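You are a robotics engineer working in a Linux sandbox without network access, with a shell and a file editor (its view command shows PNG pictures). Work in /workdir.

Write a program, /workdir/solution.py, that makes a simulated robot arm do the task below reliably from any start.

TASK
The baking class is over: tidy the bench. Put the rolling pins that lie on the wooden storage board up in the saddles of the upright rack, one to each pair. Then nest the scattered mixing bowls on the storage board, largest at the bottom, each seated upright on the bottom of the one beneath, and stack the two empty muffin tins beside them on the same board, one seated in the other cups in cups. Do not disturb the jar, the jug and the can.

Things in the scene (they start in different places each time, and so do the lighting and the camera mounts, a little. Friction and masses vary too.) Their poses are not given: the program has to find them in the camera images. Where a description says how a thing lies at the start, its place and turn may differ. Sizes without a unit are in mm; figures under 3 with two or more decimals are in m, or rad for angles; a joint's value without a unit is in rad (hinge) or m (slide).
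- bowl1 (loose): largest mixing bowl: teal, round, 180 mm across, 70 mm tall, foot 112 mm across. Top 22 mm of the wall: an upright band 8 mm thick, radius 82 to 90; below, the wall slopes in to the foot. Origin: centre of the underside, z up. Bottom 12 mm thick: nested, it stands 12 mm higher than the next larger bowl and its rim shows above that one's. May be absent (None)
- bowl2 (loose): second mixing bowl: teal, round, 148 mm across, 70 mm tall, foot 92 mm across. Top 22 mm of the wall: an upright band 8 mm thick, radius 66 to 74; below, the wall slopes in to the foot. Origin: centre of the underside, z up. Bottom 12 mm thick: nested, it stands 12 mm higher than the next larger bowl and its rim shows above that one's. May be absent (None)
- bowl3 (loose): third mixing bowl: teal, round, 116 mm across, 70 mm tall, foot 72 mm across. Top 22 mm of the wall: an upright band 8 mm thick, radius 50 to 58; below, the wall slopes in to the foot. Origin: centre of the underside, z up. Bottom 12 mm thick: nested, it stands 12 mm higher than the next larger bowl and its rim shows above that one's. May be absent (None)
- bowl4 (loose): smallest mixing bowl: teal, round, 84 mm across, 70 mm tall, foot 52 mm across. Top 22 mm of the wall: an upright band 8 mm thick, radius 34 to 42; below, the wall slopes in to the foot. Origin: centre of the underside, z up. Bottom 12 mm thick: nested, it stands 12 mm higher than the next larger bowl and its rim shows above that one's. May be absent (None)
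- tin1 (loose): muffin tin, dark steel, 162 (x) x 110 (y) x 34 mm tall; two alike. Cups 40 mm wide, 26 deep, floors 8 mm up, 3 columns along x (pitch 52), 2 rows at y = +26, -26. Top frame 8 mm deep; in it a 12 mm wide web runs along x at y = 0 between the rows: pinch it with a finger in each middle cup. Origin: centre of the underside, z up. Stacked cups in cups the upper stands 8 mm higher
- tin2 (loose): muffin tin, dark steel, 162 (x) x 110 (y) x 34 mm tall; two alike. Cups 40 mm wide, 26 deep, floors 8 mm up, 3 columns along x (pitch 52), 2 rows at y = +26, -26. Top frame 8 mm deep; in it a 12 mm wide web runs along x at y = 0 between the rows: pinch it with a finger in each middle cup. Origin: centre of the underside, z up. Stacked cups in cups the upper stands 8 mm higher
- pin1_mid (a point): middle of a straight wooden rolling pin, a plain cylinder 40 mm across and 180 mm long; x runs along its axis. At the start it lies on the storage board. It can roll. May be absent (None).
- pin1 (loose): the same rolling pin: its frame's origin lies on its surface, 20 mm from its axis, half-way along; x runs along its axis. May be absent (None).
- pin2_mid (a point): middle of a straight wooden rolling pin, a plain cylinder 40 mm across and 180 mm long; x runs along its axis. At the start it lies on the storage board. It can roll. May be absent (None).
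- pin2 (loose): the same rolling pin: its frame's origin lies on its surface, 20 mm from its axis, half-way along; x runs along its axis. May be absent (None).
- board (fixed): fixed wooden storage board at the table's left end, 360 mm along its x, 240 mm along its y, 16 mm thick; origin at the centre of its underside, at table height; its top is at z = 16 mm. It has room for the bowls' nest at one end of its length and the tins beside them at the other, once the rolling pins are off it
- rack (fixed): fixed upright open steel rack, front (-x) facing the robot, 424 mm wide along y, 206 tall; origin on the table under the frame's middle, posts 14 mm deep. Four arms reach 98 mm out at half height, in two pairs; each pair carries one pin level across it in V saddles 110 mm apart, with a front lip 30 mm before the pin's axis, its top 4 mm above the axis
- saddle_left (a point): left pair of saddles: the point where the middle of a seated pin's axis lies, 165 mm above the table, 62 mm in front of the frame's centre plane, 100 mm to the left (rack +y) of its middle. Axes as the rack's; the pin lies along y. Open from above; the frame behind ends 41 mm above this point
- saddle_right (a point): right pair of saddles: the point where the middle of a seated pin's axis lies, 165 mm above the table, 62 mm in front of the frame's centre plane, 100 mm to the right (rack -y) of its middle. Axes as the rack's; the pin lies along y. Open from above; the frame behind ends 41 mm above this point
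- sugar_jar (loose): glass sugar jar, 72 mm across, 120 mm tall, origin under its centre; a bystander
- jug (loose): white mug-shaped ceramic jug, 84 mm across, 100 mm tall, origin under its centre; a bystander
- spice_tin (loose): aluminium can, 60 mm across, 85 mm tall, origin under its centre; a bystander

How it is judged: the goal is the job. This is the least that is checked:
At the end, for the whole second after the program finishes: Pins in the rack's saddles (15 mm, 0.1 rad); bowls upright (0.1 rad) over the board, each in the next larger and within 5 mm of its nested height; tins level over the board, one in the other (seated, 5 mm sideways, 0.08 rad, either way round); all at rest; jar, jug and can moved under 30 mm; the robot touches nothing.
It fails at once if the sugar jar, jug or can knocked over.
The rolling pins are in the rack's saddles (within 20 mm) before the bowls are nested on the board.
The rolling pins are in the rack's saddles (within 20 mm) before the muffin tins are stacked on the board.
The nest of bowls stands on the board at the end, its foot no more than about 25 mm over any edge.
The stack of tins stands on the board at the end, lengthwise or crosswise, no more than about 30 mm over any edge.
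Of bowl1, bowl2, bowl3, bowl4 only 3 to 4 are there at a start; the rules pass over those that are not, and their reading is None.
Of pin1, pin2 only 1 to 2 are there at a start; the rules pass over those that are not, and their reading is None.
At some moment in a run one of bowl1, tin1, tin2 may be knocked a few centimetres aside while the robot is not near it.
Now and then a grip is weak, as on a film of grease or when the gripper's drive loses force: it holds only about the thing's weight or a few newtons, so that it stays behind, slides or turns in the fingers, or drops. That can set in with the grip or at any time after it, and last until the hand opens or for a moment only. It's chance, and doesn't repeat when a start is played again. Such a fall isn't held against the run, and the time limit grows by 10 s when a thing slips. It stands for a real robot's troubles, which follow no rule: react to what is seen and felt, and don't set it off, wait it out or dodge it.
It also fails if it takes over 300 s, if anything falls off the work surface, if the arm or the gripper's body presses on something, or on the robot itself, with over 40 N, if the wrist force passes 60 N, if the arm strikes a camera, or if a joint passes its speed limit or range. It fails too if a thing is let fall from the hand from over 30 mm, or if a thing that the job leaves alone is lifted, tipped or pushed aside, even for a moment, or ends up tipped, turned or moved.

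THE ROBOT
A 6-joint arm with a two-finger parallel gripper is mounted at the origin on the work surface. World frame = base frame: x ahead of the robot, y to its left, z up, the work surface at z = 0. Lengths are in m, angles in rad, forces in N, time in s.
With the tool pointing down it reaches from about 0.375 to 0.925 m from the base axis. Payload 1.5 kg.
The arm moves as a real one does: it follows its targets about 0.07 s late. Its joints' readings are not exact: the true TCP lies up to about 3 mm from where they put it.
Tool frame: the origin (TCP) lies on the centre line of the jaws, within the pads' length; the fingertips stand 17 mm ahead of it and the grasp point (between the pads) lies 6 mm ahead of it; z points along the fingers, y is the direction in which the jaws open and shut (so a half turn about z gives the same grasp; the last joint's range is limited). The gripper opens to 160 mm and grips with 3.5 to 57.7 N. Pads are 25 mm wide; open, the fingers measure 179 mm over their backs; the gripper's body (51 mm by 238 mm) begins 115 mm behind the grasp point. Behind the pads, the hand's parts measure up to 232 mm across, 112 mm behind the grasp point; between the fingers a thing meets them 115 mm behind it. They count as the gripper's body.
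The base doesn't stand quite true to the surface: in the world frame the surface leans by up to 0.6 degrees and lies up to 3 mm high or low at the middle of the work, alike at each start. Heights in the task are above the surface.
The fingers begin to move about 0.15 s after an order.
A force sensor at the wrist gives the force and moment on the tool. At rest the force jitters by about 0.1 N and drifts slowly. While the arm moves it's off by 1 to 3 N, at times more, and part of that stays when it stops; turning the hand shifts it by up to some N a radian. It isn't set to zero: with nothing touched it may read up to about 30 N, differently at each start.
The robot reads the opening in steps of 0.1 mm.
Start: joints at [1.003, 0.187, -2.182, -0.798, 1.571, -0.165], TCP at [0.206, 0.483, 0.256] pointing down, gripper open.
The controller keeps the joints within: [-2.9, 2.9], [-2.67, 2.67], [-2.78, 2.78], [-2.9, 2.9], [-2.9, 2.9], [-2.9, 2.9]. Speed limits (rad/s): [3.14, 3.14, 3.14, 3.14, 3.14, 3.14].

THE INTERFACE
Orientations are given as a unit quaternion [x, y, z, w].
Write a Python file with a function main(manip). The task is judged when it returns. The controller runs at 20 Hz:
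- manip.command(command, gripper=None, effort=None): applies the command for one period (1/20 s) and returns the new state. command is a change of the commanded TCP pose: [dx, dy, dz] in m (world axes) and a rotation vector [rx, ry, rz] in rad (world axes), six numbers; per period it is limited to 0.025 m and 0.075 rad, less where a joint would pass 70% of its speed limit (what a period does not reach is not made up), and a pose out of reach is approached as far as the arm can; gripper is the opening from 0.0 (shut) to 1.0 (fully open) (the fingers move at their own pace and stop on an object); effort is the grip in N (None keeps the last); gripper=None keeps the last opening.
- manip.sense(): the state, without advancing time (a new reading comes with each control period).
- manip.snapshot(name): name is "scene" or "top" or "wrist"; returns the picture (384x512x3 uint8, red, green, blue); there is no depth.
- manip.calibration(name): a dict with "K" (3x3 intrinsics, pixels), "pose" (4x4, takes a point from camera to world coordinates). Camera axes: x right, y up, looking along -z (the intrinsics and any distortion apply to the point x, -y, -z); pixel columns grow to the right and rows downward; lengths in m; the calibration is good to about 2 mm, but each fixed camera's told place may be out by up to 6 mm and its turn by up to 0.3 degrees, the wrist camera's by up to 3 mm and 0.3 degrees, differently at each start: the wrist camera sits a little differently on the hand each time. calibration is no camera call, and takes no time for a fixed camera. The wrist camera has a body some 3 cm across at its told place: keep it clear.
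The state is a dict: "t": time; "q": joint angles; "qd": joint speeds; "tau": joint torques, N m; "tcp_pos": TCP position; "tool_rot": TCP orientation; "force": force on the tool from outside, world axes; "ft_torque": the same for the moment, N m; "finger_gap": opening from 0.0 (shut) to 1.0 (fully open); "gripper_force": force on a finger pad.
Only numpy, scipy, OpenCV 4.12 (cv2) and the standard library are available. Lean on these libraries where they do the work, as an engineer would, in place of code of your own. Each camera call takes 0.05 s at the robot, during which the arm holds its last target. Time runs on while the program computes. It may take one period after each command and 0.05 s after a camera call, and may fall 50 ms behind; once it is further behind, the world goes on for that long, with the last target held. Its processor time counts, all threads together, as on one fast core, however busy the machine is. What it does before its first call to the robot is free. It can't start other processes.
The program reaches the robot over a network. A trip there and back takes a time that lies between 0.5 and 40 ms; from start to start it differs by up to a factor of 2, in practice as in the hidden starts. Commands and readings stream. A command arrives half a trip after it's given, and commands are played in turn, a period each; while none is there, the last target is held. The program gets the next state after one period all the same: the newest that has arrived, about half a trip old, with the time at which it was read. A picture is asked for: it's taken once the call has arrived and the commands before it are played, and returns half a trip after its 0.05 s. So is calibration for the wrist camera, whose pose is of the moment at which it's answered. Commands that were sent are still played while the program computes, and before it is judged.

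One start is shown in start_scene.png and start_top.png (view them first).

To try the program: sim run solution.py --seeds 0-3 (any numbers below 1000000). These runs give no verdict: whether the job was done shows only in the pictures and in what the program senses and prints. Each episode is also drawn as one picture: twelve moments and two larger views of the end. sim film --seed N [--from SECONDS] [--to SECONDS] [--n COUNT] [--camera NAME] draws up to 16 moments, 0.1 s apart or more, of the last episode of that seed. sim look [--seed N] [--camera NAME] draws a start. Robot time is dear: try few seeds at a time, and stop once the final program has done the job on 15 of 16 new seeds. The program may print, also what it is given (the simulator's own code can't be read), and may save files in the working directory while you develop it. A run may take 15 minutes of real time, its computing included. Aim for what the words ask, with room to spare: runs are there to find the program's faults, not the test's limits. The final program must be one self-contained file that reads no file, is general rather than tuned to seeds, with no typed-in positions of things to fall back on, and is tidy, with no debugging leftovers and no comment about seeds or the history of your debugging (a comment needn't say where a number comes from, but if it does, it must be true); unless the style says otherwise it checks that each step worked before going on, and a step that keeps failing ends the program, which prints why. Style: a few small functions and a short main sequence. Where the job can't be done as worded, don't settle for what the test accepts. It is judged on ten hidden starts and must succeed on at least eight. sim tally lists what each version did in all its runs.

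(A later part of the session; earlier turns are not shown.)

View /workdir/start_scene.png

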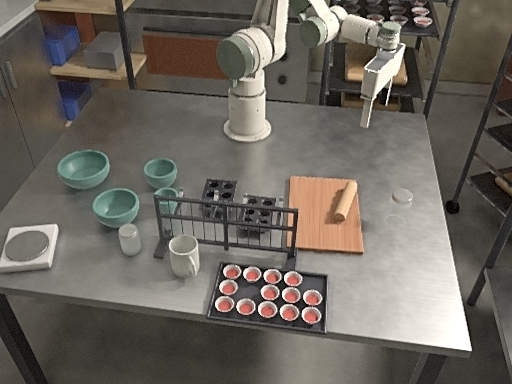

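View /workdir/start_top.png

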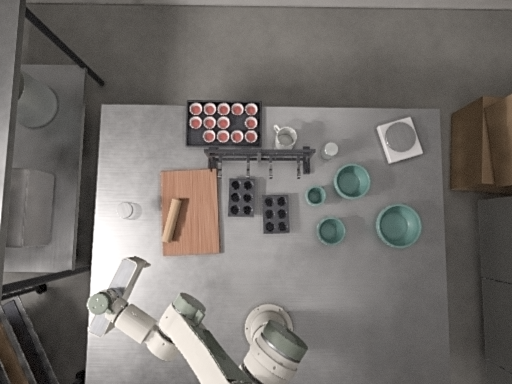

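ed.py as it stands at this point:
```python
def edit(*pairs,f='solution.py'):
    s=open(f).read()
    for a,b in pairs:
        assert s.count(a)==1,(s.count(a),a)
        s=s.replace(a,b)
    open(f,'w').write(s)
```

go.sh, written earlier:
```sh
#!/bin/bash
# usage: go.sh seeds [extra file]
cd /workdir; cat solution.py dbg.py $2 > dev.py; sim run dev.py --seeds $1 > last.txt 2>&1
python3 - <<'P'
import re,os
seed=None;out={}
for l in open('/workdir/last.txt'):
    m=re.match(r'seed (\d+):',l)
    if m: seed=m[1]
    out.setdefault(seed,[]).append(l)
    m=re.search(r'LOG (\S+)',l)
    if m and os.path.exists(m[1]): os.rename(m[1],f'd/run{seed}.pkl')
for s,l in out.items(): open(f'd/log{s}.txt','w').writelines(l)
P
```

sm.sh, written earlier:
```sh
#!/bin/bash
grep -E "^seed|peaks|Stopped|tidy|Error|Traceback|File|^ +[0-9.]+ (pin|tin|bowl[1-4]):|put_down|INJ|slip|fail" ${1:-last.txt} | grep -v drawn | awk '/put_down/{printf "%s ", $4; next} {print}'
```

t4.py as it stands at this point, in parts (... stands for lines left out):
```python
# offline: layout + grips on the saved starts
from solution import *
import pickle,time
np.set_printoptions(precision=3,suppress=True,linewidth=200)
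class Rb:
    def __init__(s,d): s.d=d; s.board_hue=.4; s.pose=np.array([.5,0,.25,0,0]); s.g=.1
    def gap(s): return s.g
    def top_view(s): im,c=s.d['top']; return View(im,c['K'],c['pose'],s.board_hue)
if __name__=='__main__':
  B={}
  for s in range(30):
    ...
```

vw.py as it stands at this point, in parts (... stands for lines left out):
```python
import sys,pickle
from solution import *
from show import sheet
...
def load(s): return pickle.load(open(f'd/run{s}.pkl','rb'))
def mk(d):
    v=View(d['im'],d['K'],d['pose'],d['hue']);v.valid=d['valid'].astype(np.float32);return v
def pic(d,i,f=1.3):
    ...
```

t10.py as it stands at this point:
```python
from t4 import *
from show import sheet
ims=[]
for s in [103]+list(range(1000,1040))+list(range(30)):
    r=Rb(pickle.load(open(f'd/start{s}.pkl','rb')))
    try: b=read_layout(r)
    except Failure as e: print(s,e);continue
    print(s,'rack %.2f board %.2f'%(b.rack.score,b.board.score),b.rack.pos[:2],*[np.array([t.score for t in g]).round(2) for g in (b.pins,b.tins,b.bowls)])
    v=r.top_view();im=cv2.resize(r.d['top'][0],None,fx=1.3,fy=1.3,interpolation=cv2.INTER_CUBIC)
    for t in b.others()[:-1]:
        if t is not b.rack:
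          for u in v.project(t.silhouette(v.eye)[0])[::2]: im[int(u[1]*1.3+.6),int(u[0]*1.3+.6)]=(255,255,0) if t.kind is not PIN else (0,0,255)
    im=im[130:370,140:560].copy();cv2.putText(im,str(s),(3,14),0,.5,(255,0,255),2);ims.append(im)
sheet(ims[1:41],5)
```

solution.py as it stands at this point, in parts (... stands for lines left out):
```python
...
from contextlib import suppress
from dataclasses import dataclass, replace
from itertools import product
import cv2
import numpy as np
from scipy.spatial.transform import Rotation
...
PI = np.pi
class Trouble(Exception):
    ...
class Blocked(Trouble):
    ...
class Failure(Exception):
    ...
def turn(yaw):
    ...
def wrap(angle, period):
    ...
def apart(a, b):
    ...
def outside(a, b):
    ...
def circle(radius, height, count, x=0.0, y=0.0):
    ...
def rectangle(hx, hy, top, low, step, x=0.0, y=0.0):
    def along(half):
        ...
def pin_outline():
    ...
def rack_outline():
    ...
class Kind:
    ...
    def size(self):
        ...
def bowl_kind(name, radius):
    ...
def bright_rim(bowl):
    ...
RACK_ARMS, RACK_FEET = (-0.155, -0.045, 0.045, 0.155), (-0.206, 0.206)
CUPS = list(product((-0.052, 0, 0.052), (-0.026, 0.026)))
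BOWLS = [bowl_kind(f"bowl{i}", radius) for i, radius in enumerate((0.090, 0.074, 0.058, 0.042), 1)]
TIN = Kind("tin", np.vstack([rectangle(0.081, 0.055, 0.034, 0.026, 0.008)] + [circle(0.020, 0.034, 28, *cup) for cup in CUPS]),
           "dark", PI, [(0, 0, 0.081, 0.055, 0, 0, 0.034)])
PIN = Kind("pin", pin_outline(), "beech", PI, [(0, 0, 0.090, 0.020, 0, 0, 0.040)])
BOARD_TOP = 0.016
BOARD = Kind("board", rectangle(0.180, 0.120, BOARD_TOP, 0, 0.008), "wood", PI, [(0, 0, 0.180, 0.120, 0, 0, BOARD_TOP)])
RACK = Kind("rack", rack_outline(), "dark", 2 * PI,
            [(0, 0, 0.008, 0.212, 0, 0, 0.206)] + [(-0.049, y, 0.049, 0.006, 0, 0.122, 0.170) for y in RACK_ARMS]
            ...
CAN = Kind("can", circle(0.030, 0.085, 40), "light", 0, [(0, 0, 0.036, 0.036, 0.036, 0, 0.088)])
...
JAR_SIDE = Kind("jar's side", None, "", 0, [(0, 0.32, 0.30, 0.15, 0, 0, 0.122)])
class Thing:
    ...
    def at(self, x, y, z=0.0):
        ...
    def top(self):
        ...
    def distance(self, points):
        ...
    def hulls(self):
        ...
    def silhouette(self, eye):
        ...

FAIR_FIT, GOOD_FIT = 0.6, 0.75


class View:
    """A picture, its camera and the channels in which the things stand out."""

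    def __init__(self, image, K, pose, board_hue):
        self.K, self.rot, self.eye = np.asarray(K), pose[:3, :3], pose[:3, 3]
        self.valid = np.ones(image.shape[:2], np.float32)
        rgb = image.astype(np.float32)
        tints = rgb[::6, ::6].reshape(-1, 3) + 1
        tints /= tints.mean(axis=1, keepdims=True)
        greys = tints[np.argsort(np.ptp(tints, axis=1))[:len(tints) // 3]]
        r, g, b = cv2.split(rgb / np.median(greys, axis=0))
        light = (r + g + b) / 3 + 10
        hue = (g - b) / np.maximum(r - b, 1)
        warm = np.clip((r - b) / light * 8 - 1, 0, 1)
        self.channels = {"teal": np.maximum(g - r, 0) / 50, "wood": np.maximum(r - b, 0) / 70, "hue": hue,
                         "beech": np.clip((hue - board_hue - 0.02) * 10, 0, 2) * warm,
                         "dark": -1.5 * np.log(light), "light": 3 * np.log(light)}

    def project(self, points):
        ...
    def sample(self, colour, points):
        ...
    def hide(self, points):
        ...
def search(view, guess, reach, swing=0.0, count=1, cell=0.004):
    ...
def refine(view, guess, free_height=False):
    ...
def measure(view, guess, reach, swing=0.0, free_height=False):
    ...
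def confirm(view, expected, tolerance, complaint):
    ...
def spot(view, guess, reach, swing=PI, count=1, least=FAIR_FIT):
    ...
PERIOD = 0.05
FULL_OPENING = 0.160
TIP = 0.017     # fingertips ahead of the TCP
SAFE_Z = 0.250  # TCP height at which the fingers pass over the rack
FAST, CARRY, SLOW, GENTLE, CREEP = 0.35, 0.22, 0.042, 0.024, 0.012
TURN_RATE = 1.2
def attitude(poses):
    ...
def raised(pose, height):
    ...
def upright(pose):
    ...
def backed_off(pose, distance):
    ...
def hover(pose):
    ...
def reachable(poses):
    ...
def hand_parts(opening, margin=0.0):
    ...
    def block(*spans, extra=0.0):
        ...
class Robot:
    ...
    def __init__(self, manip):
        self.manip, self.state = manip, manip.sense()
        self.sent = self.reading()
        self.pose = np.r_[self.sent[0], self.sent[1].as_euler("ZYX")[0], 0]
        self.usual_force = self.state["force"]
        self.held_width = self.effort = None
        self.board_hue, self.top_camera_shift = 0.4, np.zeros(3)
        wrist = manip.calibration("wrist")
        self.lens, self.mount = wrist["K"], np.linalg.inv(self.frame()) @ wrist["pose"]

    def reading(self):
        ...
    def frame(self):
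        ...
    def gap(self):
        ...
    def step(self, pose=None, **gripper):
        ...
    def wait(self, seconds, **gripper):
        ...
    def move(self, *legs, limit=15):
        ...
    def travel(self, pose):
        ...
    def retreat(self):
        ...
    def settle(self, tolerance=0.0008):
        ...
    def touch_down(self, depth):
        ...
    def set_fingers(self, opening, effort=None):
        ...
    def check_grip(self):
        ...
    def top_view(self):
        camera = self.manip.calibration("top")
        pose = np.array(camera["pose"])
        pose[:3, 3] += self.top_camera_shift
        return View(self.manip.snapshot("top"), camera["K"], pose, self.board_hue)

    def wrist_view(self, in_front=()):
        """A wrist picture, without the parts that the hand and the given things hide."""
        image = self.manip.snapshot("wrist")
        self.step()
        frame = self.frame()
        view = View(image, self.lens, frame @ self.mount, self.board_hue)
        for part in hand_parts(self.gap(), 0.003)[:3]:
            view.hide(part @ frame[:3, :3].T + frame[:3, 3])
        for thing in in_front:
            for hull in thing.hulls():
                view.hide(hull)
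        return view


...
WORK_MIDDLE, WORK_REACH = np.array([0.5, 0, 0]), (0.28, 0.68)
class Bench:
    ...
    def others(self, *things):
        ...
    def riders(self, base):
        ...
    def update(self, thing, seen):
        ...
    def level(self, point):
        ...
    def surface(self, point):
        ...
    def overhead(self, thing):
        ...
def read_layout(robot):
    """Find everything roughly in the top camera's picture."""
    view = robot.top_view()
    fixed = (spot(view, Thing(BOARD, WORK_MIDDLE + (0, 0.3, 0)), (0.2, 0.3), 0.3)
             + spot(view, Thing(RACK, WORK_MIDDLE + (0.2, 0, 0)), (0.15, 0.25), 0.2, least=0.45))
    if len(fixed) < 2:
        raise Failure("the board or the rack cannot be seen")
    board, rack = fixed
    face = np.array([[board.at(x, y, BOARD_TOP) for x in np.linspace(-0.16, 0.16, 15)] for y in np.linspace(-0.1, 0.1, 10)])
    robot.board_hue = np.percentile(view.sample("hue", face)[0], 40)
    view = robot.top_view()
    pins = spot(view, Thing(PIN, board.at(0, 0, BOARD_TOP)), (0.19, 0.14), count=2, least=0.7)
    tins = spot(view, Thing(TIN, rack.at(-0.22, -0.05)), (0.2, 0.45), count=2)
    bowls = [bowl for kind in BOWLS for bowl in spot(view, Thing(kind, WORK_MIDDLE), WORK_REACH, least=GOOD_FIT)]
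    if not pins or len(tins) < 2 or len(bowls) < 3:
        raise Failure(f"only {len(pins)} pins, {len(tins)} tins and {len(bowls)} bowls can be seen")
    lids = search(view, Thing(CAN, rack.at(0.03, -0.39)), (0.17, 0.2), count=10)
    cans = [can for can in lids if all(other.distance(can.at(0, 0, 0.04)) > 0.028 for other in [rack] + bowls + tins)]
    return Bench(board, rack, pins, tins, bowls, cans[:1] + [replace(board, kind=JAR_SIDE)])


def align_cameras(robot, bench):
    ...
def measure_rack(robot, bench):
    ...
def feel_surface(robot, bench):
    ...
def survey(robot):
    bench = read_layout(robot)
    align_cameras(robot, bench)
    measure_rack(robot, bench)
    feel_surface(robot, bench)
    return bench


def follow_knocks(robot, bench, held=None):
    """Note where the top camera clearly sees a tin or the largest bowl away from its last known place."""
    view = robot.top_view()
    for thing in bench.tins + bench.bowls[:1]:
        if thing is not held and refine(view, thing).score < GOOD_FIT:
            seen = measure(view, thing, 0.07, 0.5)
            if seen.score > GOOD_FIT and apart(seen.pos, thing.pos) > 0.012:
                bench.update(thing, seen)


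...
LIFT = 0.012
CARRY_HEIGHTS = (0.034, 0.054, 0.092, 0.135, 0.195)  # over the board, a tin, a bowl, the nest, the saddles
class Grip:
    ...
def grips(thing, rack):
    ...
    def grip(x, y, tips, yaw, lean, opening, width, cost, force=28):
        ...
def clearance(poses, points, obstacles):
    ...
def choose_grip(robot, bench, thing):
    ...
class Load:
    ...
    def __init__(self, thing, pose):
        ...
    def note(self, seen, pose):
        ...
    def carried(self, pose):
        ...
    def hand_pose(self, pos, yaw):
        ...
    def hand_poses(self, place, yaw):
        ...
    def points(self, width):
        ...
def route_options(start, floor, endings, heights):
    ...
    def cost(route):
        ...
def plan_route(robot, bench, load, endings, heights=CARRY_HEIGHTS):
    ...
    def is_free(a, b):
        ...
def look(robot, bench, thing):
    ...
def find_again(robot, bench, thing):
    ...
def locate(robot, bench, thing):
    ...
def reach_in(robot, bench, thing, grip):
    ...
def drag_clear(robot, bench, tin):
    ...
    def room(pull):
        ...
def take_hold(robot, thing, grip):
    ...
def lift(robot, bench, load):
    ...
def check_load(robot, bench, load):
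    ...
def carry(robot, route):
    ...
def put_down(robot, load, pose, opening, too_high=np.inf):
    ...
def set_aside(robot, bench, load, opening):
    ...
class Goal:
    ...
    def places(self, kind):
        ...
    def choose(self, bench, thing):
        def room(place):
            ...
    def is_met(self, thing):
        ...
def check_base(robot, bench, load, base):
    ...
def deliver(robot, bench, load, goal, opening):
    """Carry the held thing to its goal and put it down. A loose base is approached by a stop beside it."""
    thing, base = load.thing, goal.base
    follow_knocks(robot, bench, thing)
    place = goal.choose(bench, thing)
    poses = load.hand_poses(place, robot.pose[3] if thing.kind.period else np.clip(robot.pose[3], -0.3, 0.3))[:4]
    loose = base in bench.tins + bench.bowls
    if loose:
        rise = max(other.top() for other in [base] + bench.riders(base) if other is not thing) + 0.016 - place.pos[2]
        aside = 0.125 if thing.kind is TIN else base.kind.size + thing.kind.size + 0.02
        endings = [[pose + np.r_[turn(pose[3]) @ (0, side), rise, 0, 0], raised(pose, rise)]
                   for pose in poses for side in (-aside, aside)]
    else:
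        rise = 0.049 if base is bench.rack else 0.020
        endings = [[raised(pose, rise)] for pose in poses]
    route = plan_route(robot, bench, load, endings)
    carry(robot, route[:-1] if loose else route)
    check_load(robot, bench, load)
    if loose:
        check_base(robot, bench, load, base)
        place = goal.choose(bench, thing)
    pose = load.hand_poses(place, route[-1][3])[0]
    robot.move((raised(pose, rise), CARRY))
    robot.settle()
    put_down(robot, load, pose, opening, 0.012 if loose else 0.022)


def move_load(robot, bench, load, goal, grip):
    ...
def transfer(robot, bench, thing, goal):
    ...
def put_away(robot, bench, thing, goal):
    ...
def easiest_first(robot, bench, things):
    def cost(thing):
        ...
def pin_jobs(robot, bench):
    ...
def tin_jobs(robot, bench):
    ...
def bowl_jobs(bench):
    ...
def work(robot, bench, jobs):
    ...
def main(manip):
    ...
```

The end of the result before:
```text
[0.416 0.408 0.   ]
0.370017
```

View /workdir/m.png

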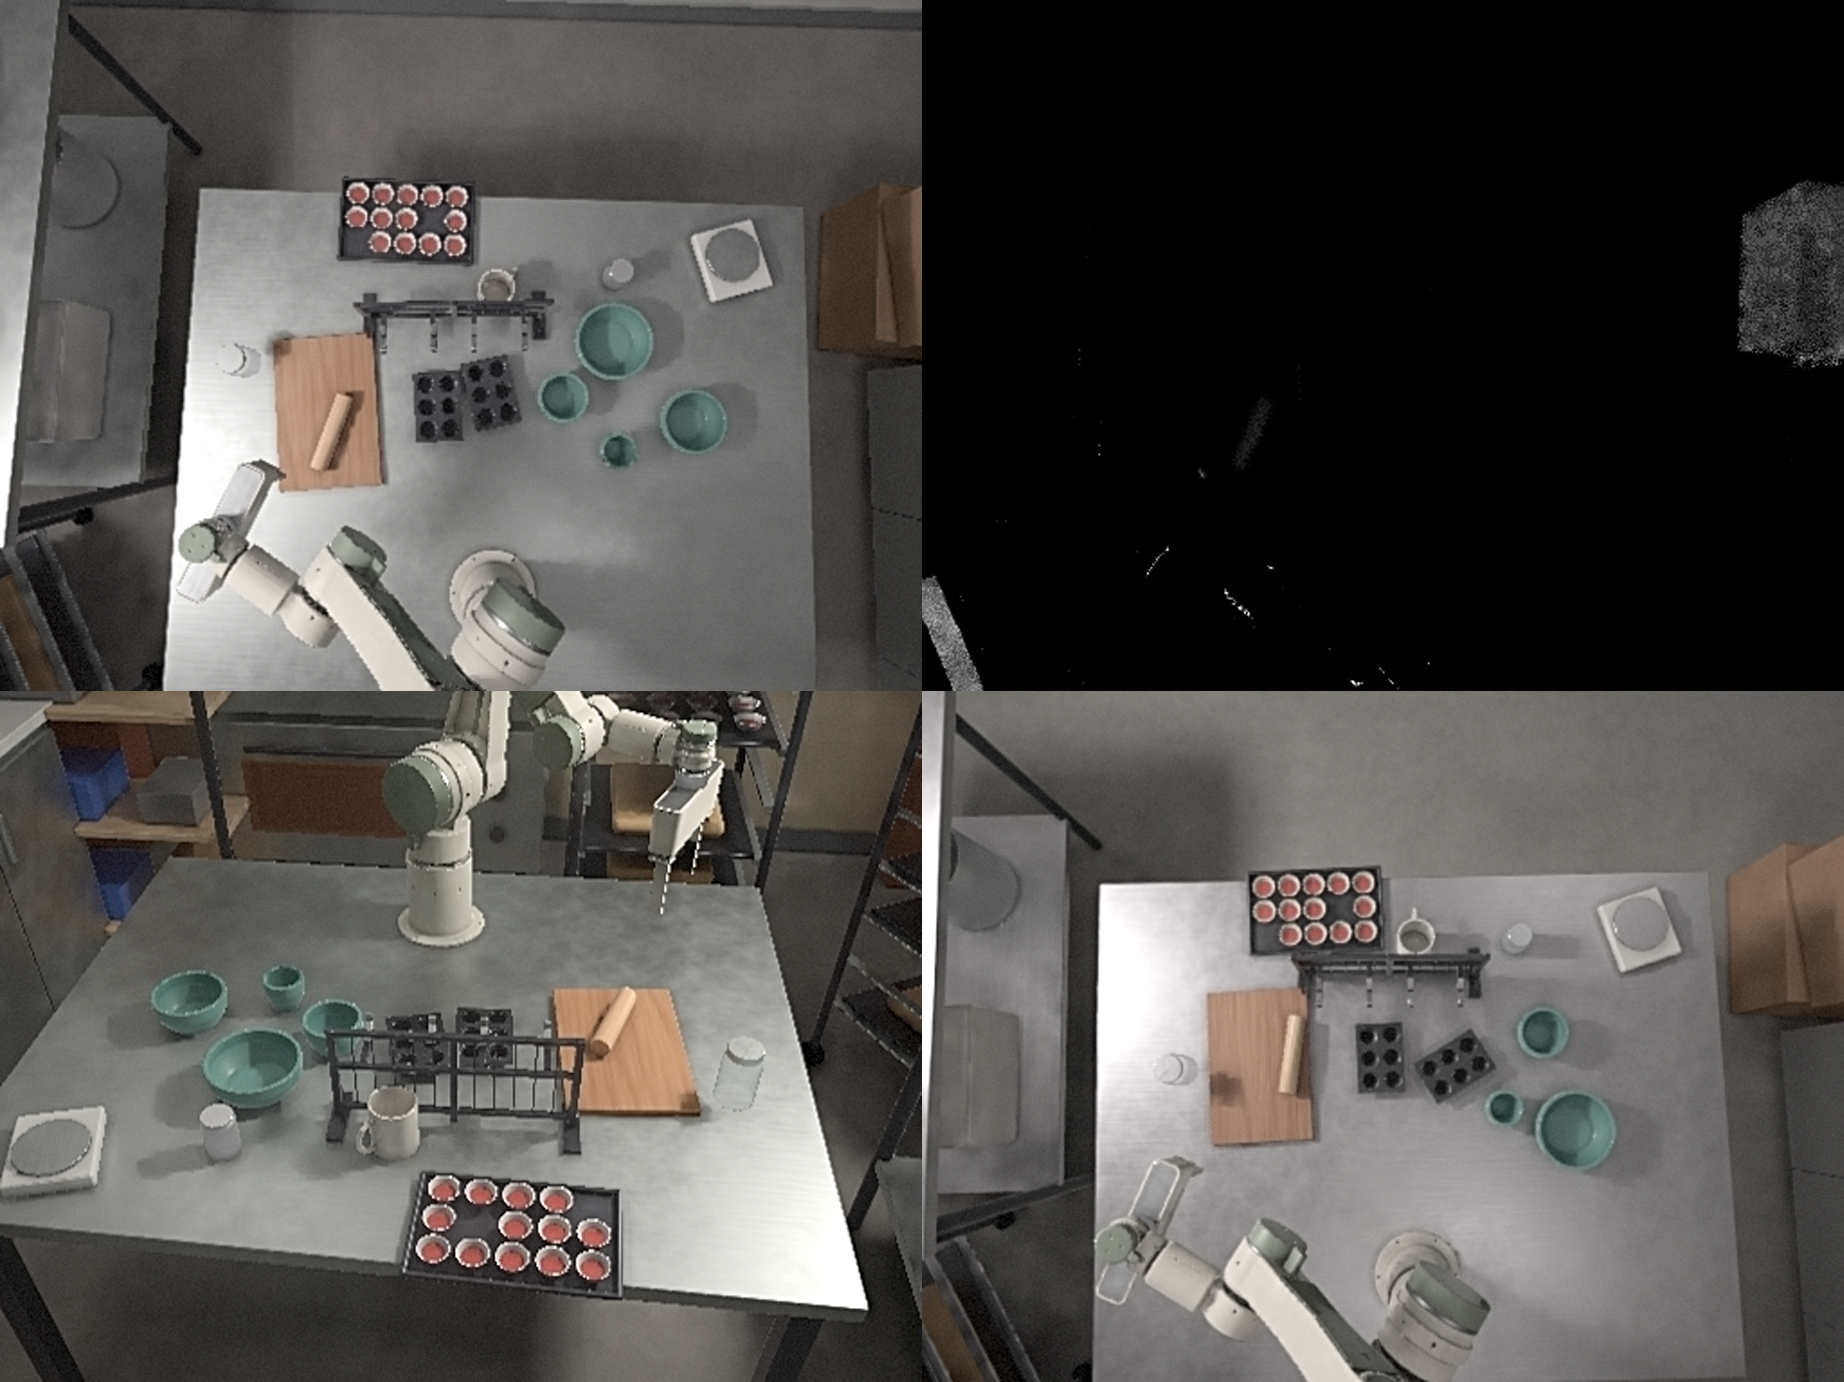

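```bash
cd /workdir && cat > t11.py <<'E'
from t4 import *
rows=[];G={}
for s in [103]+list(range(1000,1040))+list(range(30)):
    r=Rb(pickle.load(open(f'd/start{s}.pkl','rb')))
    if s==1032:
        v=r.top_view();board=spot(v, Thing(BOARD, WORK_MIDDLE + (0, 0.3, 0)), (0.2, 0.3), 0.3)[0];r.board_hue=.35;v=r.top_view();v.channels['beech']*=2
        pins=spot(v, Thing(PIN, board.at(0, 0, BOARD_TOP)), (0.19, 0.14), count=1, least=0.)
    else: b=read_layout(r);board,pins=b.board,b.pins;v=r.top_view()
    G[s]=(board,pins)
    im=r.d['top'][0].astype(np.float32);v.channels['rgb']=im
    face=np.array([[board.at(x,y,BOARD_TOP) for x in np.linspace(-.16,.16,15)] for y in np.linspace(-.1,.1,10)])
    for p in pins:
        pp=np.array([[p.at(x,y,.038) for x in np.linspace(-.08,.08,15)] for y in np.linspace(-.01,.01,5)])
        f=lambda c,P:np.median(v.sample(c,P)[0],axis=(0,1))
        rows.append(np.r_[s,f('hue',face),f('hue',pp)-f('hue',face),np.log(f('rgb',pp)/f('rgb',face)),f('rgb',face)])
rows=np.array(rows);print(rows[np.argsort(rows[:,2])]);pickle.dump({s:[(t.pos,t.yaw) for t in [b]+p] for s,(b,p) in G.items()},open('pins.pkl','wb'))
E
python3 t11.py
```

```text
[[1032.       0.371    0.035    0.191    0.253    0.288  177.522  139.823  116.409]
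 [1009.       0.386    0.053    0.173    0.241    0.268  166.27   132.172  111.548]
 [1037.       0.471    0.054    0.224    0.291    0.333  150.809  119.21    97.485]
 [   9.       0.387    0.059    0.178    0.249    0.271  158.148  123.906  103.118]
 [1009.       0.386    0.067    0.237    0.31     0.352  166.27   132.172  111.548]
 [1007.       0.435    0.072    0.289    0.37     0.41   175.435  139.061  113.925]
 [  25.       0.441    0.078    0.178    0.22     0.219  170.003  137.845  119.581]
 [  29.       0.422    0.079    0.197    0.291    0.346  156.083  122.236   99.635]
 [1026.       0.445    0.083    0.346    0.422    0.449  145.185  115.768   97.505]
 [   0.       0.375    0.083    0.203    0.301    0.331  167.071  127.422  106.419]
 [1037.       0.471    0.085    0.329    0.42     0.482  150.809  119.21    97.485]
 [1008.       0.419    0.087    0.282    0.354    0.385  148.137  118.725  100.062]
 [1005.       0.405    0.087    0.139    0.212    0.227  166.065  131.602  111.259]
 [  29.       0.422    0.088    0.267    0.381    0.443  156.083  122.236   99.635]
 [  11.       0.393    0.088    0.302    0.401    0.437  142.957  109.07    88.381]
 [1026.       0.445    0.088    0.321    0.395    0.412  145.185  115.768   97.505]
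 [1027.       0.366    0.089    0.14     0.215    0.229  168.465  135.269  115.884]
 [  21.       0.38     0.089    0.159    0.222    0.239  173.145  140.451  122.838]
 [  12.       0.351    0.091    0.132    0.224    0.247  154.675  119.281   98.578]
 [   2.       0.417    0.092    0.205    0.289    0.312  173.503  134.298  110.154]
 [1006.       0.383    0.092    0.188    0.251    0.259  156.453  126.995  108.754]
 [1019.       0.406    0.093    0.257    0.345    0.377  152.369  123.632  107.721]
 [  25.       0.441    0.094    0.289    0.356    0.381  170.003  137.845  119.581]
 [   8.       0.406    0.095    0.241    0.32     0.343  169.261  133.8    113.755]
 [  26.       0.417    0.097    0.229    0.315    0.34   160.402  128.46   108.16 ]
 [1005.       0.405    0.098    0.188    0.273    0.295  166.065  131.602  111.259]
 [  13.       0.331    0.099    0.121    0.171    0.149  151.795  121.779  106.092]
 [1027.       0.366    0.099    0.156    0.251    0.275  168.465  135.269  115.884]
 [   6.       0.465    0.103    0.225    0.303    0.353  168.505  134.052  111.299]
 [  21.       0.38     0.103    0.162    0.222    0.232  173.145  140.451  122.838]
 [  19.       0.351    0.107    0.213    0.299    0.323  168.187  134.726  117.304]
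 [1019.       0.406    0.108    0.216    0.289    0.305  152.369  123.632  107.721]
 [1015.       0.344    0.109    0.179    0.266    0.258  161.084  125.492  106.453]
 [  17.       0.414    0.112    0.268    0.332    0.328  152.776  124.628  108.908]
 [1033.       0.39     0.114    0.203    0.305    0.33   168.393  132.801  112.277]
 [  17.       0.414    0.116    0.301    0.375    0.374  152.776  124.628  108.908]
 [   7.       0.357    0.117    0.368    0.454    0.465  148.559  117.234  100.133]
 [  26.       0.417    0.117    0.199    0.287    0.304  160.402  128.46   108.16 ]
 [  10.       0.391    0.117    0.217    0.304    0.309  172.944  135.975  116.602]
 [   7.       0.357    0.118    0.292    0.367    0.355  148.559  117.234  100.133]
 [  15.       0.37     0.118    0.087    0.145    0.133  164.008  132.102  115.298]
 [1034.       0.405    0.12     0.139    0.232    0.249  165.333  131.278  113.373]
 [   4.       0.446    0.122    0.147    0.233    0.25   175.372  137.906  116.359]
 [1023.       0.373    0.123    0.27     0.386    0.425  168.327  129.03   108.651]
 [1025.       0.38     0.124    0.139    0.23     0.234  170.946  130.599  111.902]
 [1016.       0.368    0.131    0.212    0.303    0.316  152.249  124.172  108.902]
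 [1011.       0.359    0.131    0.256    0.37     0.381  148.203  113.21    94.943]
 [1000.       0.395    0.131    0.105    0.211    0.226  168.232  128.891  106.676]
 [1031.       0.393    0.132    0.228    0.312    0.319  160.354  129.404  112.072]
 [1003.       0.37     0.132    0.131    0.228    0.243  168.758  130.609  108.876]
 [1003.       0.37     0.133    0.146    0.246    0.262  168.758  130.609  108.876]
 [1004.       0.39     0.135    0.178    0.282    0.291  160.201  125.361  102.311]
 [  28.       0.41     0.135    0.181    0.302    0.344  184.379  144.999  120.562]
 [  16.       0.342    0.137    0.076    0.177    0.188  162.136  125.603  104.305]
 [  23.       0.459    0.137    0.134    0.194    0.163  162.338  129.6    110.518]
 [   1.       0.349    0.138    0.186    0.283    0.268  164.632  124.943  104.679]
 [  14.       0.421    0.138    0.27     0.368    0.388  152.048  119.301  100.842]
 [1002.       0.363    0.139    0.194    0.309    0.321  159.189  122.052  101.07 ]
 [  27.       0.353    0.14     0.258    0.375    0.407  160.544  123.18   103.029]
 [  16.       0.342    0.141    0.161    0.275    0.296  162.136  125.603  104.305]
 [   3.       0.452    0.145    0.343    0.433    0.458  156.936  125.77   106.088]
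 [  27.       0.353    0.147    0.245    0.371    0.393  160.544  123.18   103.029]
 [  18.       0.4      0.147    0.14     0.25     0.256  157.645  123.115  103.219]
 [  24.       0.427    0.148    0.229    0.33     0.351  158.456  124.523  103.707]
 [1004.       0.39     0.149    0.165    0.282    0.299  160.201  125.361  102.311]
 [  20.       0.39     0.149    0.198    0.291    0.279  152.365  118.96   102.526]
 [1012.       0.373    0.151    0.225    0.339    0.34   150.281  116.469   96.609]
 [1017.       0.301    0.152    0.08     0.192    0.183  177.623  138.605  119.359]
 [1035.       0.381    0.156    0.22     0.33     0.338  154.095  120.182  104.008]
 [1001.       0.438    0.156    0.219    0.298    0.312  158.009  127.26   111.853]
 [1022.       0.382    0.157    0.279    0.375    0.363  132.395  103.184   88.322]
 [1029.       0.338    0.158    0.129    0.257    0.268  162.887  125.012  104.977]
 [1039.       0.424    0.158    0.278    0.369    0.381  158.354  126.87   107.09 ]
 [1036.       0.386    0.159    0.281    0.41     0.46   149.742  113.92    94.144]
 [  28.       0.41     0.161    0.193    0.319    0.355  184.379  144.999  120.562]
 [  24.       0.427    0.163    0.257    0.375    0.405  158.456  124.523  103.707]
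 [1018.       0.396    0.164    0.213    0.307    0.289  163.213  127.448  109.598]
 [  22.       0.366    0.166    0.268    0.394    0.417  151.565  116.271   98.226]
 [1013.       0.359    0.167    0.196    0.309    0.314  164.753  130.419  111.759]
 [ 103.       0.378    0.168    0.243    0.351    0.358  183.268  142.771  118.967]
 [1020.       0.391    0.169    0.101    0.186    0.178  165.896  132.375  115.24 ]
 [  22.       0.366    0.171    0.311    0.441    0.469  151.565  116.271   98.226]
 [1010.       0.295    0.175    0.235    0.33     0.331  160.035  128.203  113.424]
 [1021.       0.45     0.176    0.238    0.332    0.33   168.654  135.988  114.918]
 [1030.       0.416    0.177    0.237    0.34     0.342  149.023  118.346  101.836]
 [1030.       0.416    0.179    0.174    0.268    0.257  149.023  118.346  101.836]
 [   5.       0.464    0.179    0.259    0.359    0.371  158.851  125.033  106.466]
 [1013.       0.359    0.179    0.225    0.342    0.358  164.753  130.419  111.759]
 [1021.       0.45     0.184    0.237    0.327    0.331  168.654  135.988  114.918]
 [1014.       0.407    0.196    0.166    0.275    0.27   174.805  135.812  114.844]
 [1028.       0.408    0.198    0.176    0.282    0.284  165.656  131.901  114.656]
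 [1038.       0.385    0.204    0.181    0.305    0.294  157.578  122.92   104.467]
 [1024.       0.409    0.205    0.198    0.284    0.245  137.75   110.529   96.846]]
```

```bash
cd /workdir && python3 - <<'E'
from ed import edit
edit(
('def __init__(self, image, K, pose, board_hue):','def __init__(self, image, K, pose, wood_hues):'),
('''        hue = (g - b) / np.maximum(r - b, 1)
''','''        hue, (board_hue, pin_hue) = (g - b) / np.maximum(r - b, 1), wood_hues
'''),
('np.clip((hue - board_hue - 0.02) * 10, 0, 2) * warm','np.clip(1.25 * (hue - board_hue) / (pin_hue - board_hue) - 0.2, 0, 2) * warm'),
('self.board_hue, self.top_camera_shift = 0.4, np.zeros(3)','self.wood_hues, self.top_camera_shift = (0.4, 0.5), np.zeros(3)'),
('camera["K"], pose, self.board_hue)','camera["K"], pose, self.wood_hues)'),
('frame @ self.mount, self.board_hue)','frame @ self.mount, self.wood_hues)'),
('''    face = np.array([[board.at(x, y, BOARD_TOP) for x in np.linspace(-0.16, 0.16, 15)] for y in np.linspace(-0.1, 0.1, 10)])
    robot.board_hue = np.percentile(view.sample("hue", face)[0], 40)
''','''    face = np.array([[board.at(x, y, BOARD_TOP) for x in np.linspace(-0.17, 0.17, 40)] for y in np.linspace(-0.11, 0.11, 25)])
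    board_hue, pin_hue = np.percentile(view.sample("hue", face)[0], (40, 96))
    robot.wood_hues = board_hue, board_hue + np.clip(pin_hue - board_hue, 0.03, 0.125)
'''),
)
edit(('s.board_hue=.4','s.wood_hues=(.4,.5)'),('s.board_hue)','s.wood_hues)'),f='t4.py')
edit(("v=View(d['im'],d['K'],d['pose'],d['hue'])","v=View(d['im'],d['K'],d['pose'],d['hue'] if np.ndim(d['hue']) else (d['hue'],d['hue']+.125))"),f='vw.py')
E
sed -i 's/sheet(ims\[1:41\],5)//' t10.py; python3 t10.py | awk '{print $1, $8,$9,$10}' | tr '\n' ';'; ./go.sh 1032 inj.py; ./sm.sh; grep drawn last.txt
```

```text
seed 1032: stopped at 0.63 s: the program stopped with an error, or used up its computing time (0.63 s, 0.42 s of it while the program computed)
  peaks (forces smoothed over 0.04 s; joint_speed as a share of its limit): {'wrist_N': 0.03, 'joint_speed': 0.0}
    Traceback (most recent call last):
      File "/workdir/dev.py", line 1111, in main
      File "/workdir/dev.py", line 1061, in main
      File "/workdir/dev.py", line 587, in survey
      File "/workdir/dev.py", line 1098, in g
      File "/workdir/dev.py", line 524, in read_layout
      File "/workdir/dev.py", line 275, in spot
      File "/workdir/dev.py", line 222, in search
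    cv2.error: OpenCV(4.12.0) /io/opencv/modules/imgproc/src/templmatch.cpp:1168: error: (-215:Assertion failed) (depth == CV_8U || depth == CV_32F) && type == _templ.type() && _img.dims() <= 2 in function 'matchTemplate'
Traceback (most recent call last):
  File "/workdir/t10.py", line 6, in <module>
    try: b=read_layout(r)
           ~~~~~~~~~~~^^^
  File "/workdir/solution.py", line 524, in read_layout
    pins = spot(view, Thing(PIN, board.at(0, 0, BOARD_TOP)), (0.19, 0.14), count=2, least=0.7)
  File "/workdir/solution.py", line 275, in spot
    for rough in search(view, guess, reach, swing, count=8 * count - 7):
                 ~~~~~~^^^^^^^^^^^^^^^^^^^^^^^^^^^^^^^^^^^^^^^^^^^^^^^^
  File "/workdir/solution.py", line 222, in search
    scores.append(cv2.matchTemplate(slopes, template, cv2.TM_CCORR))
                  ~~~~~~~~~~~~~~~~~^^^^^^^^^^^^^^^^^^^^^^^^^^^^^^^^
cv2.error: OpenCV(4.12.0) /io/opencv/modules/imgproc/src/templmatch.cpp:1168: error: (-215:Assertion failed) (depth == CV_8U || depth == CV_32F) && type == _templ.type() && _img.dims() <= 2 in function 'matchTemplate'
```

```bash
cd /workdir && python3 - <<'E'
from ed import edit
edit(('hue, (board_hue, pin_hue) = (g - b) / np.maximum(r - b, 1), wood_hues','hue = (g - b) / np.maximum(r - b, 1)\n        board_hue, pin_hue = np.float32(wood_hues)'))
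E
python3 t10.py | awk '{print $1, $8,$9,$10}' | tr '\n' ';' && ./go.sh 1032 inj.py; ./sm.sh; grep drawn last.txt
```

```text
103 [1.] [0.86 0.81];1000 [0.95] [0.89 0.83];1001 [0.93] [0.98 0.99];1002 [1.] [0.86 0.86];1003 [1. 0.96] [0.88;1004 [1. 1.] [0.79;1005 ] [0.91 0.99];1006 [0.98] [0.99 0.95];1007 [1.] [0.84 0.72];1008 [0.99] [0.94 0.95];1009 [0.98 0.98] [0.93;1010 [1.] [0.96 0.93];1011 [1.] [0.86 0.89];1012 [1.] [0.97 0.9;1013 [0.92 0.94] [0.98;1014 [1.] [0.95 0.98];1015 ] [0.98] [1.;1016 [0.98] [1. 0.98];1017 [0.98] [0.82 0.82];1018 [1.] [0.94 0.93];1019 [0.96 0.82] [0.96;1020 [1.] [0.93 0.91];1021 [1. 1.] [0.79;1022 [1.] [0.98 0.98];1023 [1.] [0.97 0.99];1024 [1.] [0.99 0.98];1025 [1.] [0.87 0.94];1026 [0.89 0.91] [0.85;1027 [0.99 0.92] [0.86;1028 [0.96] [0.99 0.88];1029 [1.] [0.88 0.89];1030 [0.94 0.92] [0.97;1031 [1.] [0.96 0.98];1032 [0.94] [0.91 0.89];1033 [0.99] [0.79 0.85];1034 [0.99] [0.86 0.8;1035 [1.] [0.95 0.88];1036 ] [0.96] [0.86;1037 [0.87 0.97] [0.99;1038 [1.] [0.94 0.9;1039 [1.] [0.93 0.89];0 ] [1.] [0.87;1 [1.] [0.86 0.88];2 [1.] [0.88 0.79];3 [1.] [0.87 0.88];4 [0.96] [0.91 0.82];5 [1.] [0.83 0.88];6 ] [0.94] [0.92;7 [1. 0.96] [0.94;8 [0.99] [0.92 0.78];9 [1.] [0.83 0.83];10 [0.98] [0.96 0.91];11 [1.] [0.92 0.84];12 [1.] [0.89 0.91];13 [1.] [0.99 1.;14 [1.] [0.87 0.8;15 [1.] [0.99 0.99];16 [1. 0.98] [0.88;17 [1. 0.97] [0.96;18 [0.97] [0.75 0.83];19 ] [0.97] [0.98;20 [1.] [0.84 0.86];21 [0.95 0.98] [1.;22 [1. 1.] [0.94;23 [0.98] [0.99 0.97];24 [0.98 0.98] [0.92;25 [0.97 0.82] [0.98;26 [1. 0.96] [0.88;27 [0.95 0.97] [0.86;28 [0.98 0.99] [0.97;29 [0.9 0.95] [0.84;seed 1032: ran (187.52 s, 3.32 s of it while the program computed)
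  peaks (forces smoothed over 0.04 s; joint_speed as a share of its limit): {'wrist_N': 21.21, 'joint_speed': 0.51}
      36.2 INJ drop at [490.  350.   60.1]
      36.7 pin: it slipped out of the fingers
5.2 0.3       89.3 INJ drop at [505.3 417.  103. ]
      89.9 tin: it slipped out of the fingers
     103.3 INJ drop at [ 538.7 -106.2  164. ]
     103.8 bowl1: it slipped out of the fingers
0.9 -0.1      158.2 INJ drop at [328.7 396.4 187. ]
     158.7 bowl3: it slipped out of the fingers
-0.1      186.1 The bench is tidy.
seed 1032 drawn, picture: /workdir/pics/film_96_1032.png
```

```bash
cd /workdir && grep -A7 "INJ" d/log1032.txt; grep " pin " d/log1032.txt | head -20
```

View /workdir/pics/film_96_1032.png

```text
      36.2 INJ drop at [490.  350.   60.1]
      36.7 pin: it slipped out of the fingers
      38.6 choose_grip pin [488.7 348.2  37.6] yaw -0.27 lean 0.00 open 66 cost 0.10 cpu 0.01
      39.5    v9 pin [487.3 349.2  17. ] yaw -0.304 s 0.89 d [ 4.6 -2.   4.4]
      39.5    v9 pin [487.1 349.8  12.6] yaw -0.295 s 0.92 d [-0.2  0.7  0. ]
      39.5 choose_grip pin [487.1 349.8  37.6] yaw -0.30 lean 0.00 open 66 cost 0.10 cpu 0.01
      42.1    v10 pin [484.9 349.9  12.6] yaw -0.289 s 0.90 d [-2.2  0.1  0. ]
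      44.6 take_hold gap 39.4 F 28.0 cpu 0.01
--
      89.3 INJ drop at [505.3 417.  103. ]
      89.9 tin: it slipped out of the fingers
      93.0    v27 tin [505.5 416.4  20.3] yaw 1.675 s 0.89 d [ 0.4 -3.2  0.3]
      93.0    v27 tin [505.5 416.4  20. ] yaw 1.675 s 0.89 d [-0. -0.  0.]
      93.0 choose_grip bowl1 [ 678.9 -262.2   72.8] yaw 1.57 lean -0.00 open 30 cost 0.22 cpu 0.01
      95.7    v28 bowl1 [ 592.2 -266.5    1.1] yaw 0.000 s 1.00 d [-0.7 -1.3  0.2]
      95.7    v28 bowl1 [ 592.1 -266.5    0.8] yaw 0.000 s 1.00 d [-0. -0.  0.]
      95.7 choose_grip bowl1 [ 678.1 -266.5   72.8] yaw 1.57 lean -0.00 open 30 cost 0.19 cpu 0.01
--
     103.3 INJ drop at [ 538.7 -106.2  164. ]
     103.8 bowl1: it slipped out of the fingers
     105.6 choose_grip bowl1 [383.1  34.   71. ] yaw 0.26 lean 0.00 open 30 cost 0.28 cpu 0.02
     107.4    v32 bowl1 [423.6 -64.3  -2.9] yaw 0.000 s 0.06 d [ 0.3  2.7 -1.9]
     107.4    v32 bowl1 [410.4  -8.2  -0.8] yaw 0.000 s 1.00 d [-0.9 -1.2  0.3]
     107.4    v32 bowl1 [410.4  -8.2  -1.3] yaw 0.000 s 1.00 d [-0.1 -0.1  0. ]
     107.4 choose_grip bowl1 [388.1  74.8  70.7] yaw 0.26 lean 0.00 open 30 cost 0.01 cpu 0.01
     109.9    v33 bowl1 [410.3  -7.8  -1.3] yaw 0.000 s 1.00 d [-0.1  0.5  0. ]
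--
     158.2 INJ drop at [328.7 396.4 187. ]
     158.7 bowl3: it slipped out of the fingers
     161.0    v51 bowl3 [331.9 399.9  37.7] yaw 0.000 s 0.98 d [0.2 0.7 1.7]
     161.0    v51 bowl3 [331.5 399.9  36. ] yaw 0.000 s 0.99 d [-0.3  0.   0. ]
     161.0 choose_grip bowl4 [ 341.7 -273.4   77.3] yaw 0.26 lean 0.00 open 106 cost 0.09 cpu 0.02
     164.4    v52 bowl4 [ 339.1 -278.4    0. ] yaw 0.000 s 1.00 d [ 0.4  1.  -0.3]
     164.4    v52 bowl4 [ 339.2 -278.3    0.3] yaw 0.000 s 1.00 d [0.1 0.  0. ]
     164.4 choose_grip bowl4 [ 339.2 -278.3   77.3] yaw 0.26 lean 0.00 open 106 cost 0.09 cpu 0.02
      25.6 choose_grip pin [362.9 389.8  37. ] yaw -0.34 lean 0.00 open 66 cost 0.21 cpu 0.01
      25.6 choose_grip pin [362.9 389.8  37. ] yaw -0.34 lean 0.00 open 66 cost 0.21 cpu 0.00
      28.7    v5 pin [365.2 390.3  10.9] yaw -0.324 s 0.89 d [ 2.4  0.6 -1.1]
      28.7    v5 pin [363.7 391.   12. ] yaw -0.324 s 0.87 d [-1.5  0.7  0. ]
      28.7 choose_grip pin [363.7 391.   37. ] yaw -0.32 lean 0.00 open 66 cost 0.12 cpu 0.00
      31.0    v6 pin [362.1 389.6  12. ] yaw -0.300 s 0.77 d [-1.6 -1.4  0. ]
      34.4    v7 pin [361.1 387.7  24.5] yaw -0.270 s 0.91 d [-1.3 -1.8  0. ]
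      38.6 choose_grip pin [488.7 348.2  37.6] yaw -0.27 lean 0.00 open 66 cost 0.10 cpu 0.01
      39.5    v9 pin [487.3 349.2  17. ] yaw -0.304 s 0.89 d [ 4.6 -2.   4.4]
      39.5    v9 pin [487.1 349.8  12.6] yaw -0.295 s 0.92 d [-0.2  0.7  0. ]
      39.5 choose_grip pin [487.1 349.8  37.6] yaw -0.30 lean 0.00 open 66 cost 0.10 cpu 0.01
      42.1    v10 pin [484.9 349.9  12.6] yaw -0.289 s 0.90 d [-2.2  0.1  0. ]
      45.4    v11 pin [484.5 351.5  25. ] yaw -0.312 s 0.95 d [-0.5  1.7  0. ]
      48.9    v13 pin [577.1 207.5 192.6] yaw -1.482 s 0.96 d [-2.7 -0.7  0. ]
      55.5    v14 pin [578.5 207.7 145.1] yaw -1.505 s 0.83 d [-1.  -0.5  1.6]
      55.5    v14 pin [578.5 207.7 145.1] yaw -1.505 s 0.83 d [-1.  -0.5  1.6]
      55.5    v14 pin [578.5 207.7 145.1] yaw -1.505 s 0.83 d [-1.  -0.5  1.6]
      55.5    v14 pin [578.5 207.8 143.5] yaw -1.505 s 0.87 d [-0.   0.2  0. ]
     184.8 choose_grip pin [578.5 207.8 168.5] yaw 1.64 lean -0.00 open 66 cost 0.14 cpu 0.01
     186.1    v60 pin [579.  208.5 146.2] yaw -1.512 s 0.92 d [0.5 0.7 2.6]
```

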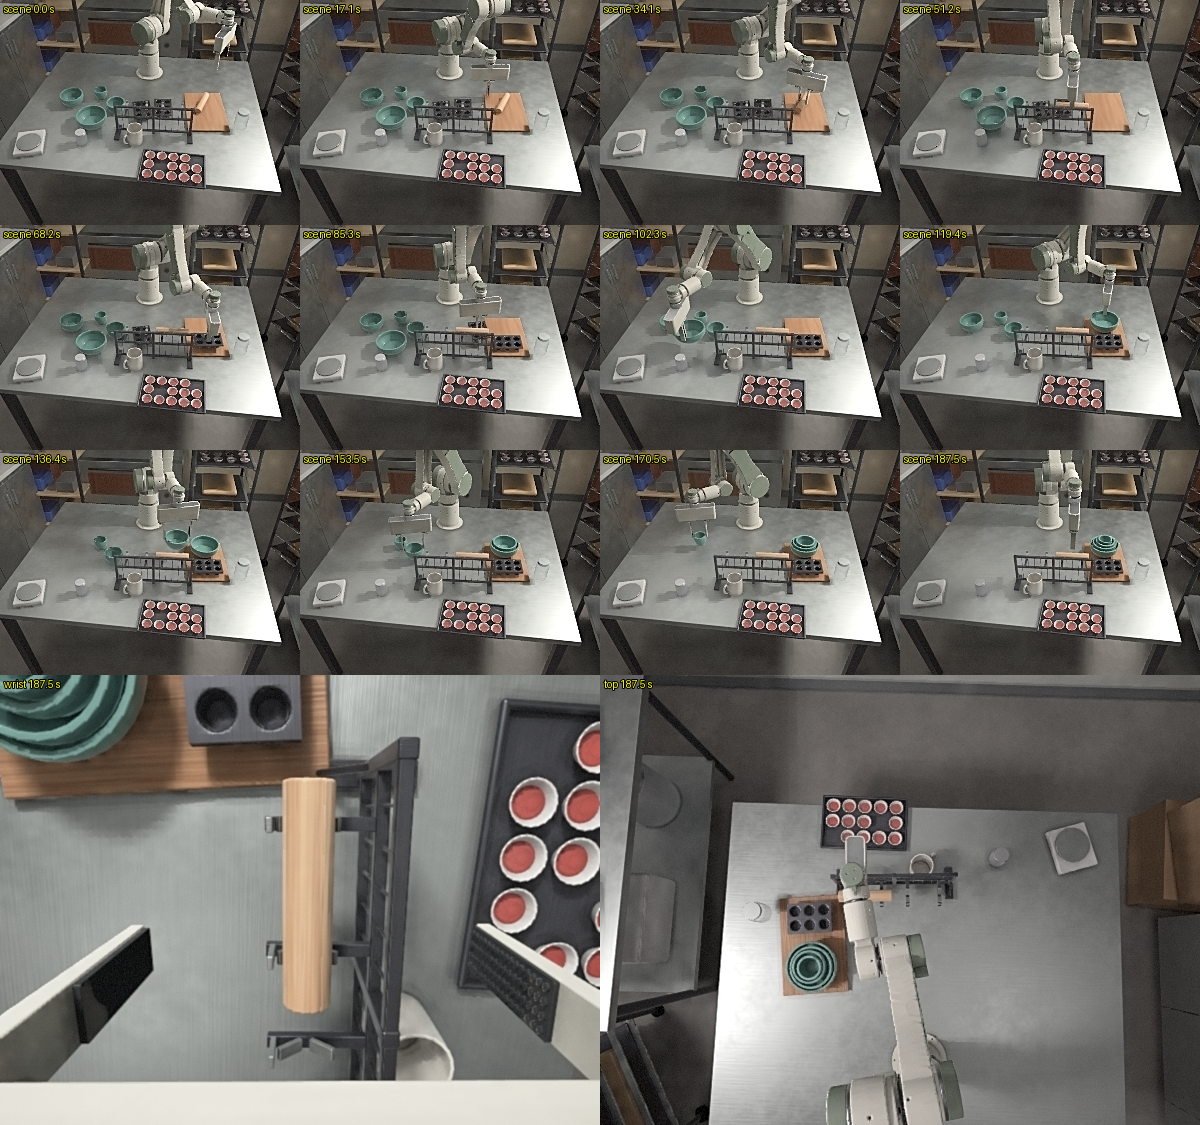

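```bash
cd /workdir && for s in 1 2 7 11 22 25 100 101 102 1032; do echo "== $s"; grep -E "follow_knocks|not where|read_layout" d/log$s.txt | sed -e "s/.*\('tin[^']*', 'tin[^']*', 'bowl[^']*\).*/\1/" -e 's/cpu.*//; s/follow_knocks//' | cut -c1-170; done
```

```text
== 1
       0.0 read_layout ['can [ 709.6 -489.8    0. ] yaw 0.000 s 0.62'] 
== 2
       0.0 read_layout ['can [ 720.5 -236.5    0. ] yaw 0.000 s 0.80'] 
== 7
'tin [ 413.3 -127.4    0. ] yaw -0.968 s 0.94', 'tin [541.4  15.7   0. ] yaw 0.419 s 0.83', 'bowl1 [ 568.2 -406.8    0. ] yaw 0.000 s 1.00
      31.8  [[413.0, -124.0], [542.0, 19.0], [568.0, -403.0]] 
      52.0  [[367.0, -147.0], [542.0, 19.0], [568.0, -403.0]] 
      70.5  [[367.0, -147.0], [541.0, 20.0], [568.0, -403.0]] 
      98.9  [[367.0, -149.0], [579.0, 335.0], [568.0, -403.0]] 
     118.7  [[580.0, 336.0], [579.0, 335.0], [569.0, -408.0]] 
     138.6  [[580.0, 336.0], [579.0, 335.0], [405.0, 344.0]] 
     170.9  [[580.0, 336.0], [579.0, 335.0], [405.0, 344.0]] 
== 11
'tin [ 435.7 -108.4    0. ] yaw -0.120 s 0.94', 'tin [553.9  83.7   0. ] yaw -0.747 s 0.90', 'bowl1 [ 493.9 -471.3    0. ] yaw 0.000 s 1.00
      31.2  [[446.0, -105.0], [604.0, 97.0], [504.0, -468.0]] 
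      58.9  [[445.0, -105.0], [604.0, 97.0], [504.0, -468.0]] 
      86.1  [[571.0, 342.0], [499.0, 113.0], [504.0, -468.0]] 
     106.7  [[571.0, 342.0], [572.0, 342.0], [504.0, -473.0]] 
     126.4  [[571.0, 342.0], [572.0, 342.0], [397.0, 359.0]] 
     145.8  [[571.0, 342.0], [572.0, 342.0], [397.0, 359.0]] 
== 22
'tin [ 498.6 -105.1    0. ] yaw -0.315 s 0.94', 'tin [530.6  19.    0. ] yaw -0.418 s 0.90', 'bowl1 [ 405.4 -490.1    0. ] yaw 0.000 s 1.00
      32.4  [[501.0, -102.0], [533.0, 22.0], [408.0, -487.0]] 
      53.3  [[501.0, -102.0], [533.0, 22.0], [408.0, -487.0]] 
      71.4  [[502.0, -102.0], [533.0, 22.0], [408.0, -487.0]] 
      88.5  [[577.0, 371.0], [533.0, 23.0], [408.0, -487.0]] 
     109.1  [[577.0, 371.0], [576.0, 371.0], [412.0, -490.0]] 
     128.5  [[577.0, 371.0], [576.0, 371.0], [405.0, 340.0]] 
     148.6  [[577.0, 371.0], [576.0, 371.0], [405.0, 340.0]] 
     176.1  [[577.0, 371.0], [576.0, 371.0], [405.0, 340.0]] 
== 25
'tin [435.8 121.8   0. ] yaw 0.106 s 0.99', 'tin [497.  -41.5   0. ] yaw -1.264 s 0.91', 'bowl1 [ 521.5 -362.1    0. ] yaw 0.000 s 1.00
      32.4  [[445.0, 126.0], [506.0, -38.0], [531.0, -358.0]] 
      52.5  [[445.0, 126.0], [506.0, -38.0], [531.0, -358.0]] 
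      71.5  [[443.0, 123.0], [506.0, -38.0], [531.0, -358.0]] 
      88.4  [[574.0, 359.0], [503.0, -43.0], [531.0, -358.0]] 
     119.9  [[574.0, 359.0], [577.0, 358.0], [518.0, -365.0]] 
     148.6  [[574.0, 359.0], [577.0, 358.0], [397.0, 336.0]] 
     168.7  [[574.0, 359.0], [577.0, 358.0], [397.0, 336.0]] 
     187.3  [[574.0, 359.0], [577.0, 358.0], [397.0, 336.0]] 
== 100
'tin [447.3 103.3   0. ] yaw 0.120 s 0.98', 'tin [475.6 -29.9   0. ] yaw 0.153 s 0.97', 'bowl1 [ 367.2 -432.6    0. ] yaw 0.000 s 1.00
      43.4  [[483.0, 127.0], [480.0, -18.0], [372.0, -421.0]] 
      63.1  [[483.0, 127.0], [480.0, -18.0], [372.0, -421.0]] 
      82.3  [[482.0, 126.0], [480.0, -18.0], [372.0, -421.0]] 
      99.7  [[576.0, 356.0], [480.0, -19.0], [372.0, -421.0]] 
     120.1  [[576.0, 356.0], [577.0, 356.0], [373.0, -425.0]] 
     139.9  [[576.0, 356.0], [577.0, 356.0], [403.0, 342.0]] 
     159.3  [[576.0, 356.0], [577.0, 356.0], [403.0, 342.0]] 
     178.2  [[576.0, 356.0], [577.0, 356.0], [403.0, 342.0]] 
== 101
'tin [474.8 -28.5   0. ] yaw 0.006 s 0.88', 'tin [478.6 117.7   0. ] yaw -0.021 s 0.86', 'bowl1 [ 513.1 -497.6    0. ] yaw 0.000 s 1.00
      35.4  [[475.0, -25.0], [479.0, 121.0], [514.0, -494.0]] 
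      53.7  [[476.0, -27.0], [479.0, 121.0], [514.0, -494.0]] 
      71.8  [[512.0, 359.0], [479.0, 121.0], [514.0, -494.0]] 
      91.3  [[512.0, 359.0], [513.0, 360.0], [476.0, -518.0]] 
     113.6  [[512.0, 359.0], [513.0, 360.0], [339.0, 329.0]] 
     132.7  [[512.0, 359.0], [513.0, 360.0], [339.0, 329.0]] 
== 102
'tin [480.1 -29.2   0. ] yaw 1.165 s 0.98', 'tin [399.1 172.7   0. ] yaw -0.055 s 0.92', 'bowl1 [ 629.3 -359.1    0. ] yaw 0.000 s 1.00
      33.2  [[508.0, -5.0], [395.0, 170.0], [625.0, -362.0]] 
      51.8  [[508.0, -5.0], [395.0, 169.0], [625.0, -362.0]] 
      68.7  [[509.0, -6.0], [572.0, 351.0], [625.0, -362.0]] 
      98.1  [[572.0, 351.0], [572.0, 351.0], [628.0, -355.0]] 
     118.8  [[572.0, 351.0], [572.0, 351.0], [399.0, 357.0]] 
     146.2  [[572.0, 351.0], [572.0, 351.0], [393.0, 351.0]] 
== 1032
'tin [435.3 145.6   0. ] yaw 0.095 s 0.90', 'tin [471.5  19.3   0. ] yaw 0.250 s 0.86', 'bowl1 [ 598.9 -259.4    0. ] yaw 0.000 s 1.00
      34.4  [[429.0, 143.0], [465.0, 16.0], [593.0, -262.0]] 
      45.4  [[429.0, 143.0], [465.0, 16.0], [593.0, -262.0]] 
      64.1  [[428.0, 142.0], [465.0, 16.0], [593.0, -262.0]] 
      83.1  [[505.0, 417.0], [464.0, 16.0], [593.0, -262.0]] 
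     100.8  [[505.0, 417.0], [506.0, 416.0], [592.0, -267.0]] 
     113.2  [[505.0, 417.0], [506.0, 416.0], [410.0, -8.0]] 
     131.4  [[505.0, 417.0], [506.0, 416.0], [333.0, 398.0]] 
     152.5  [[505.0, 417.0], [506.0, 416.0], [329.0, 396.0]] 
     169.8  [[505.0, 417.0], [506.0, 416.0], [329.0, 396.0]]
```

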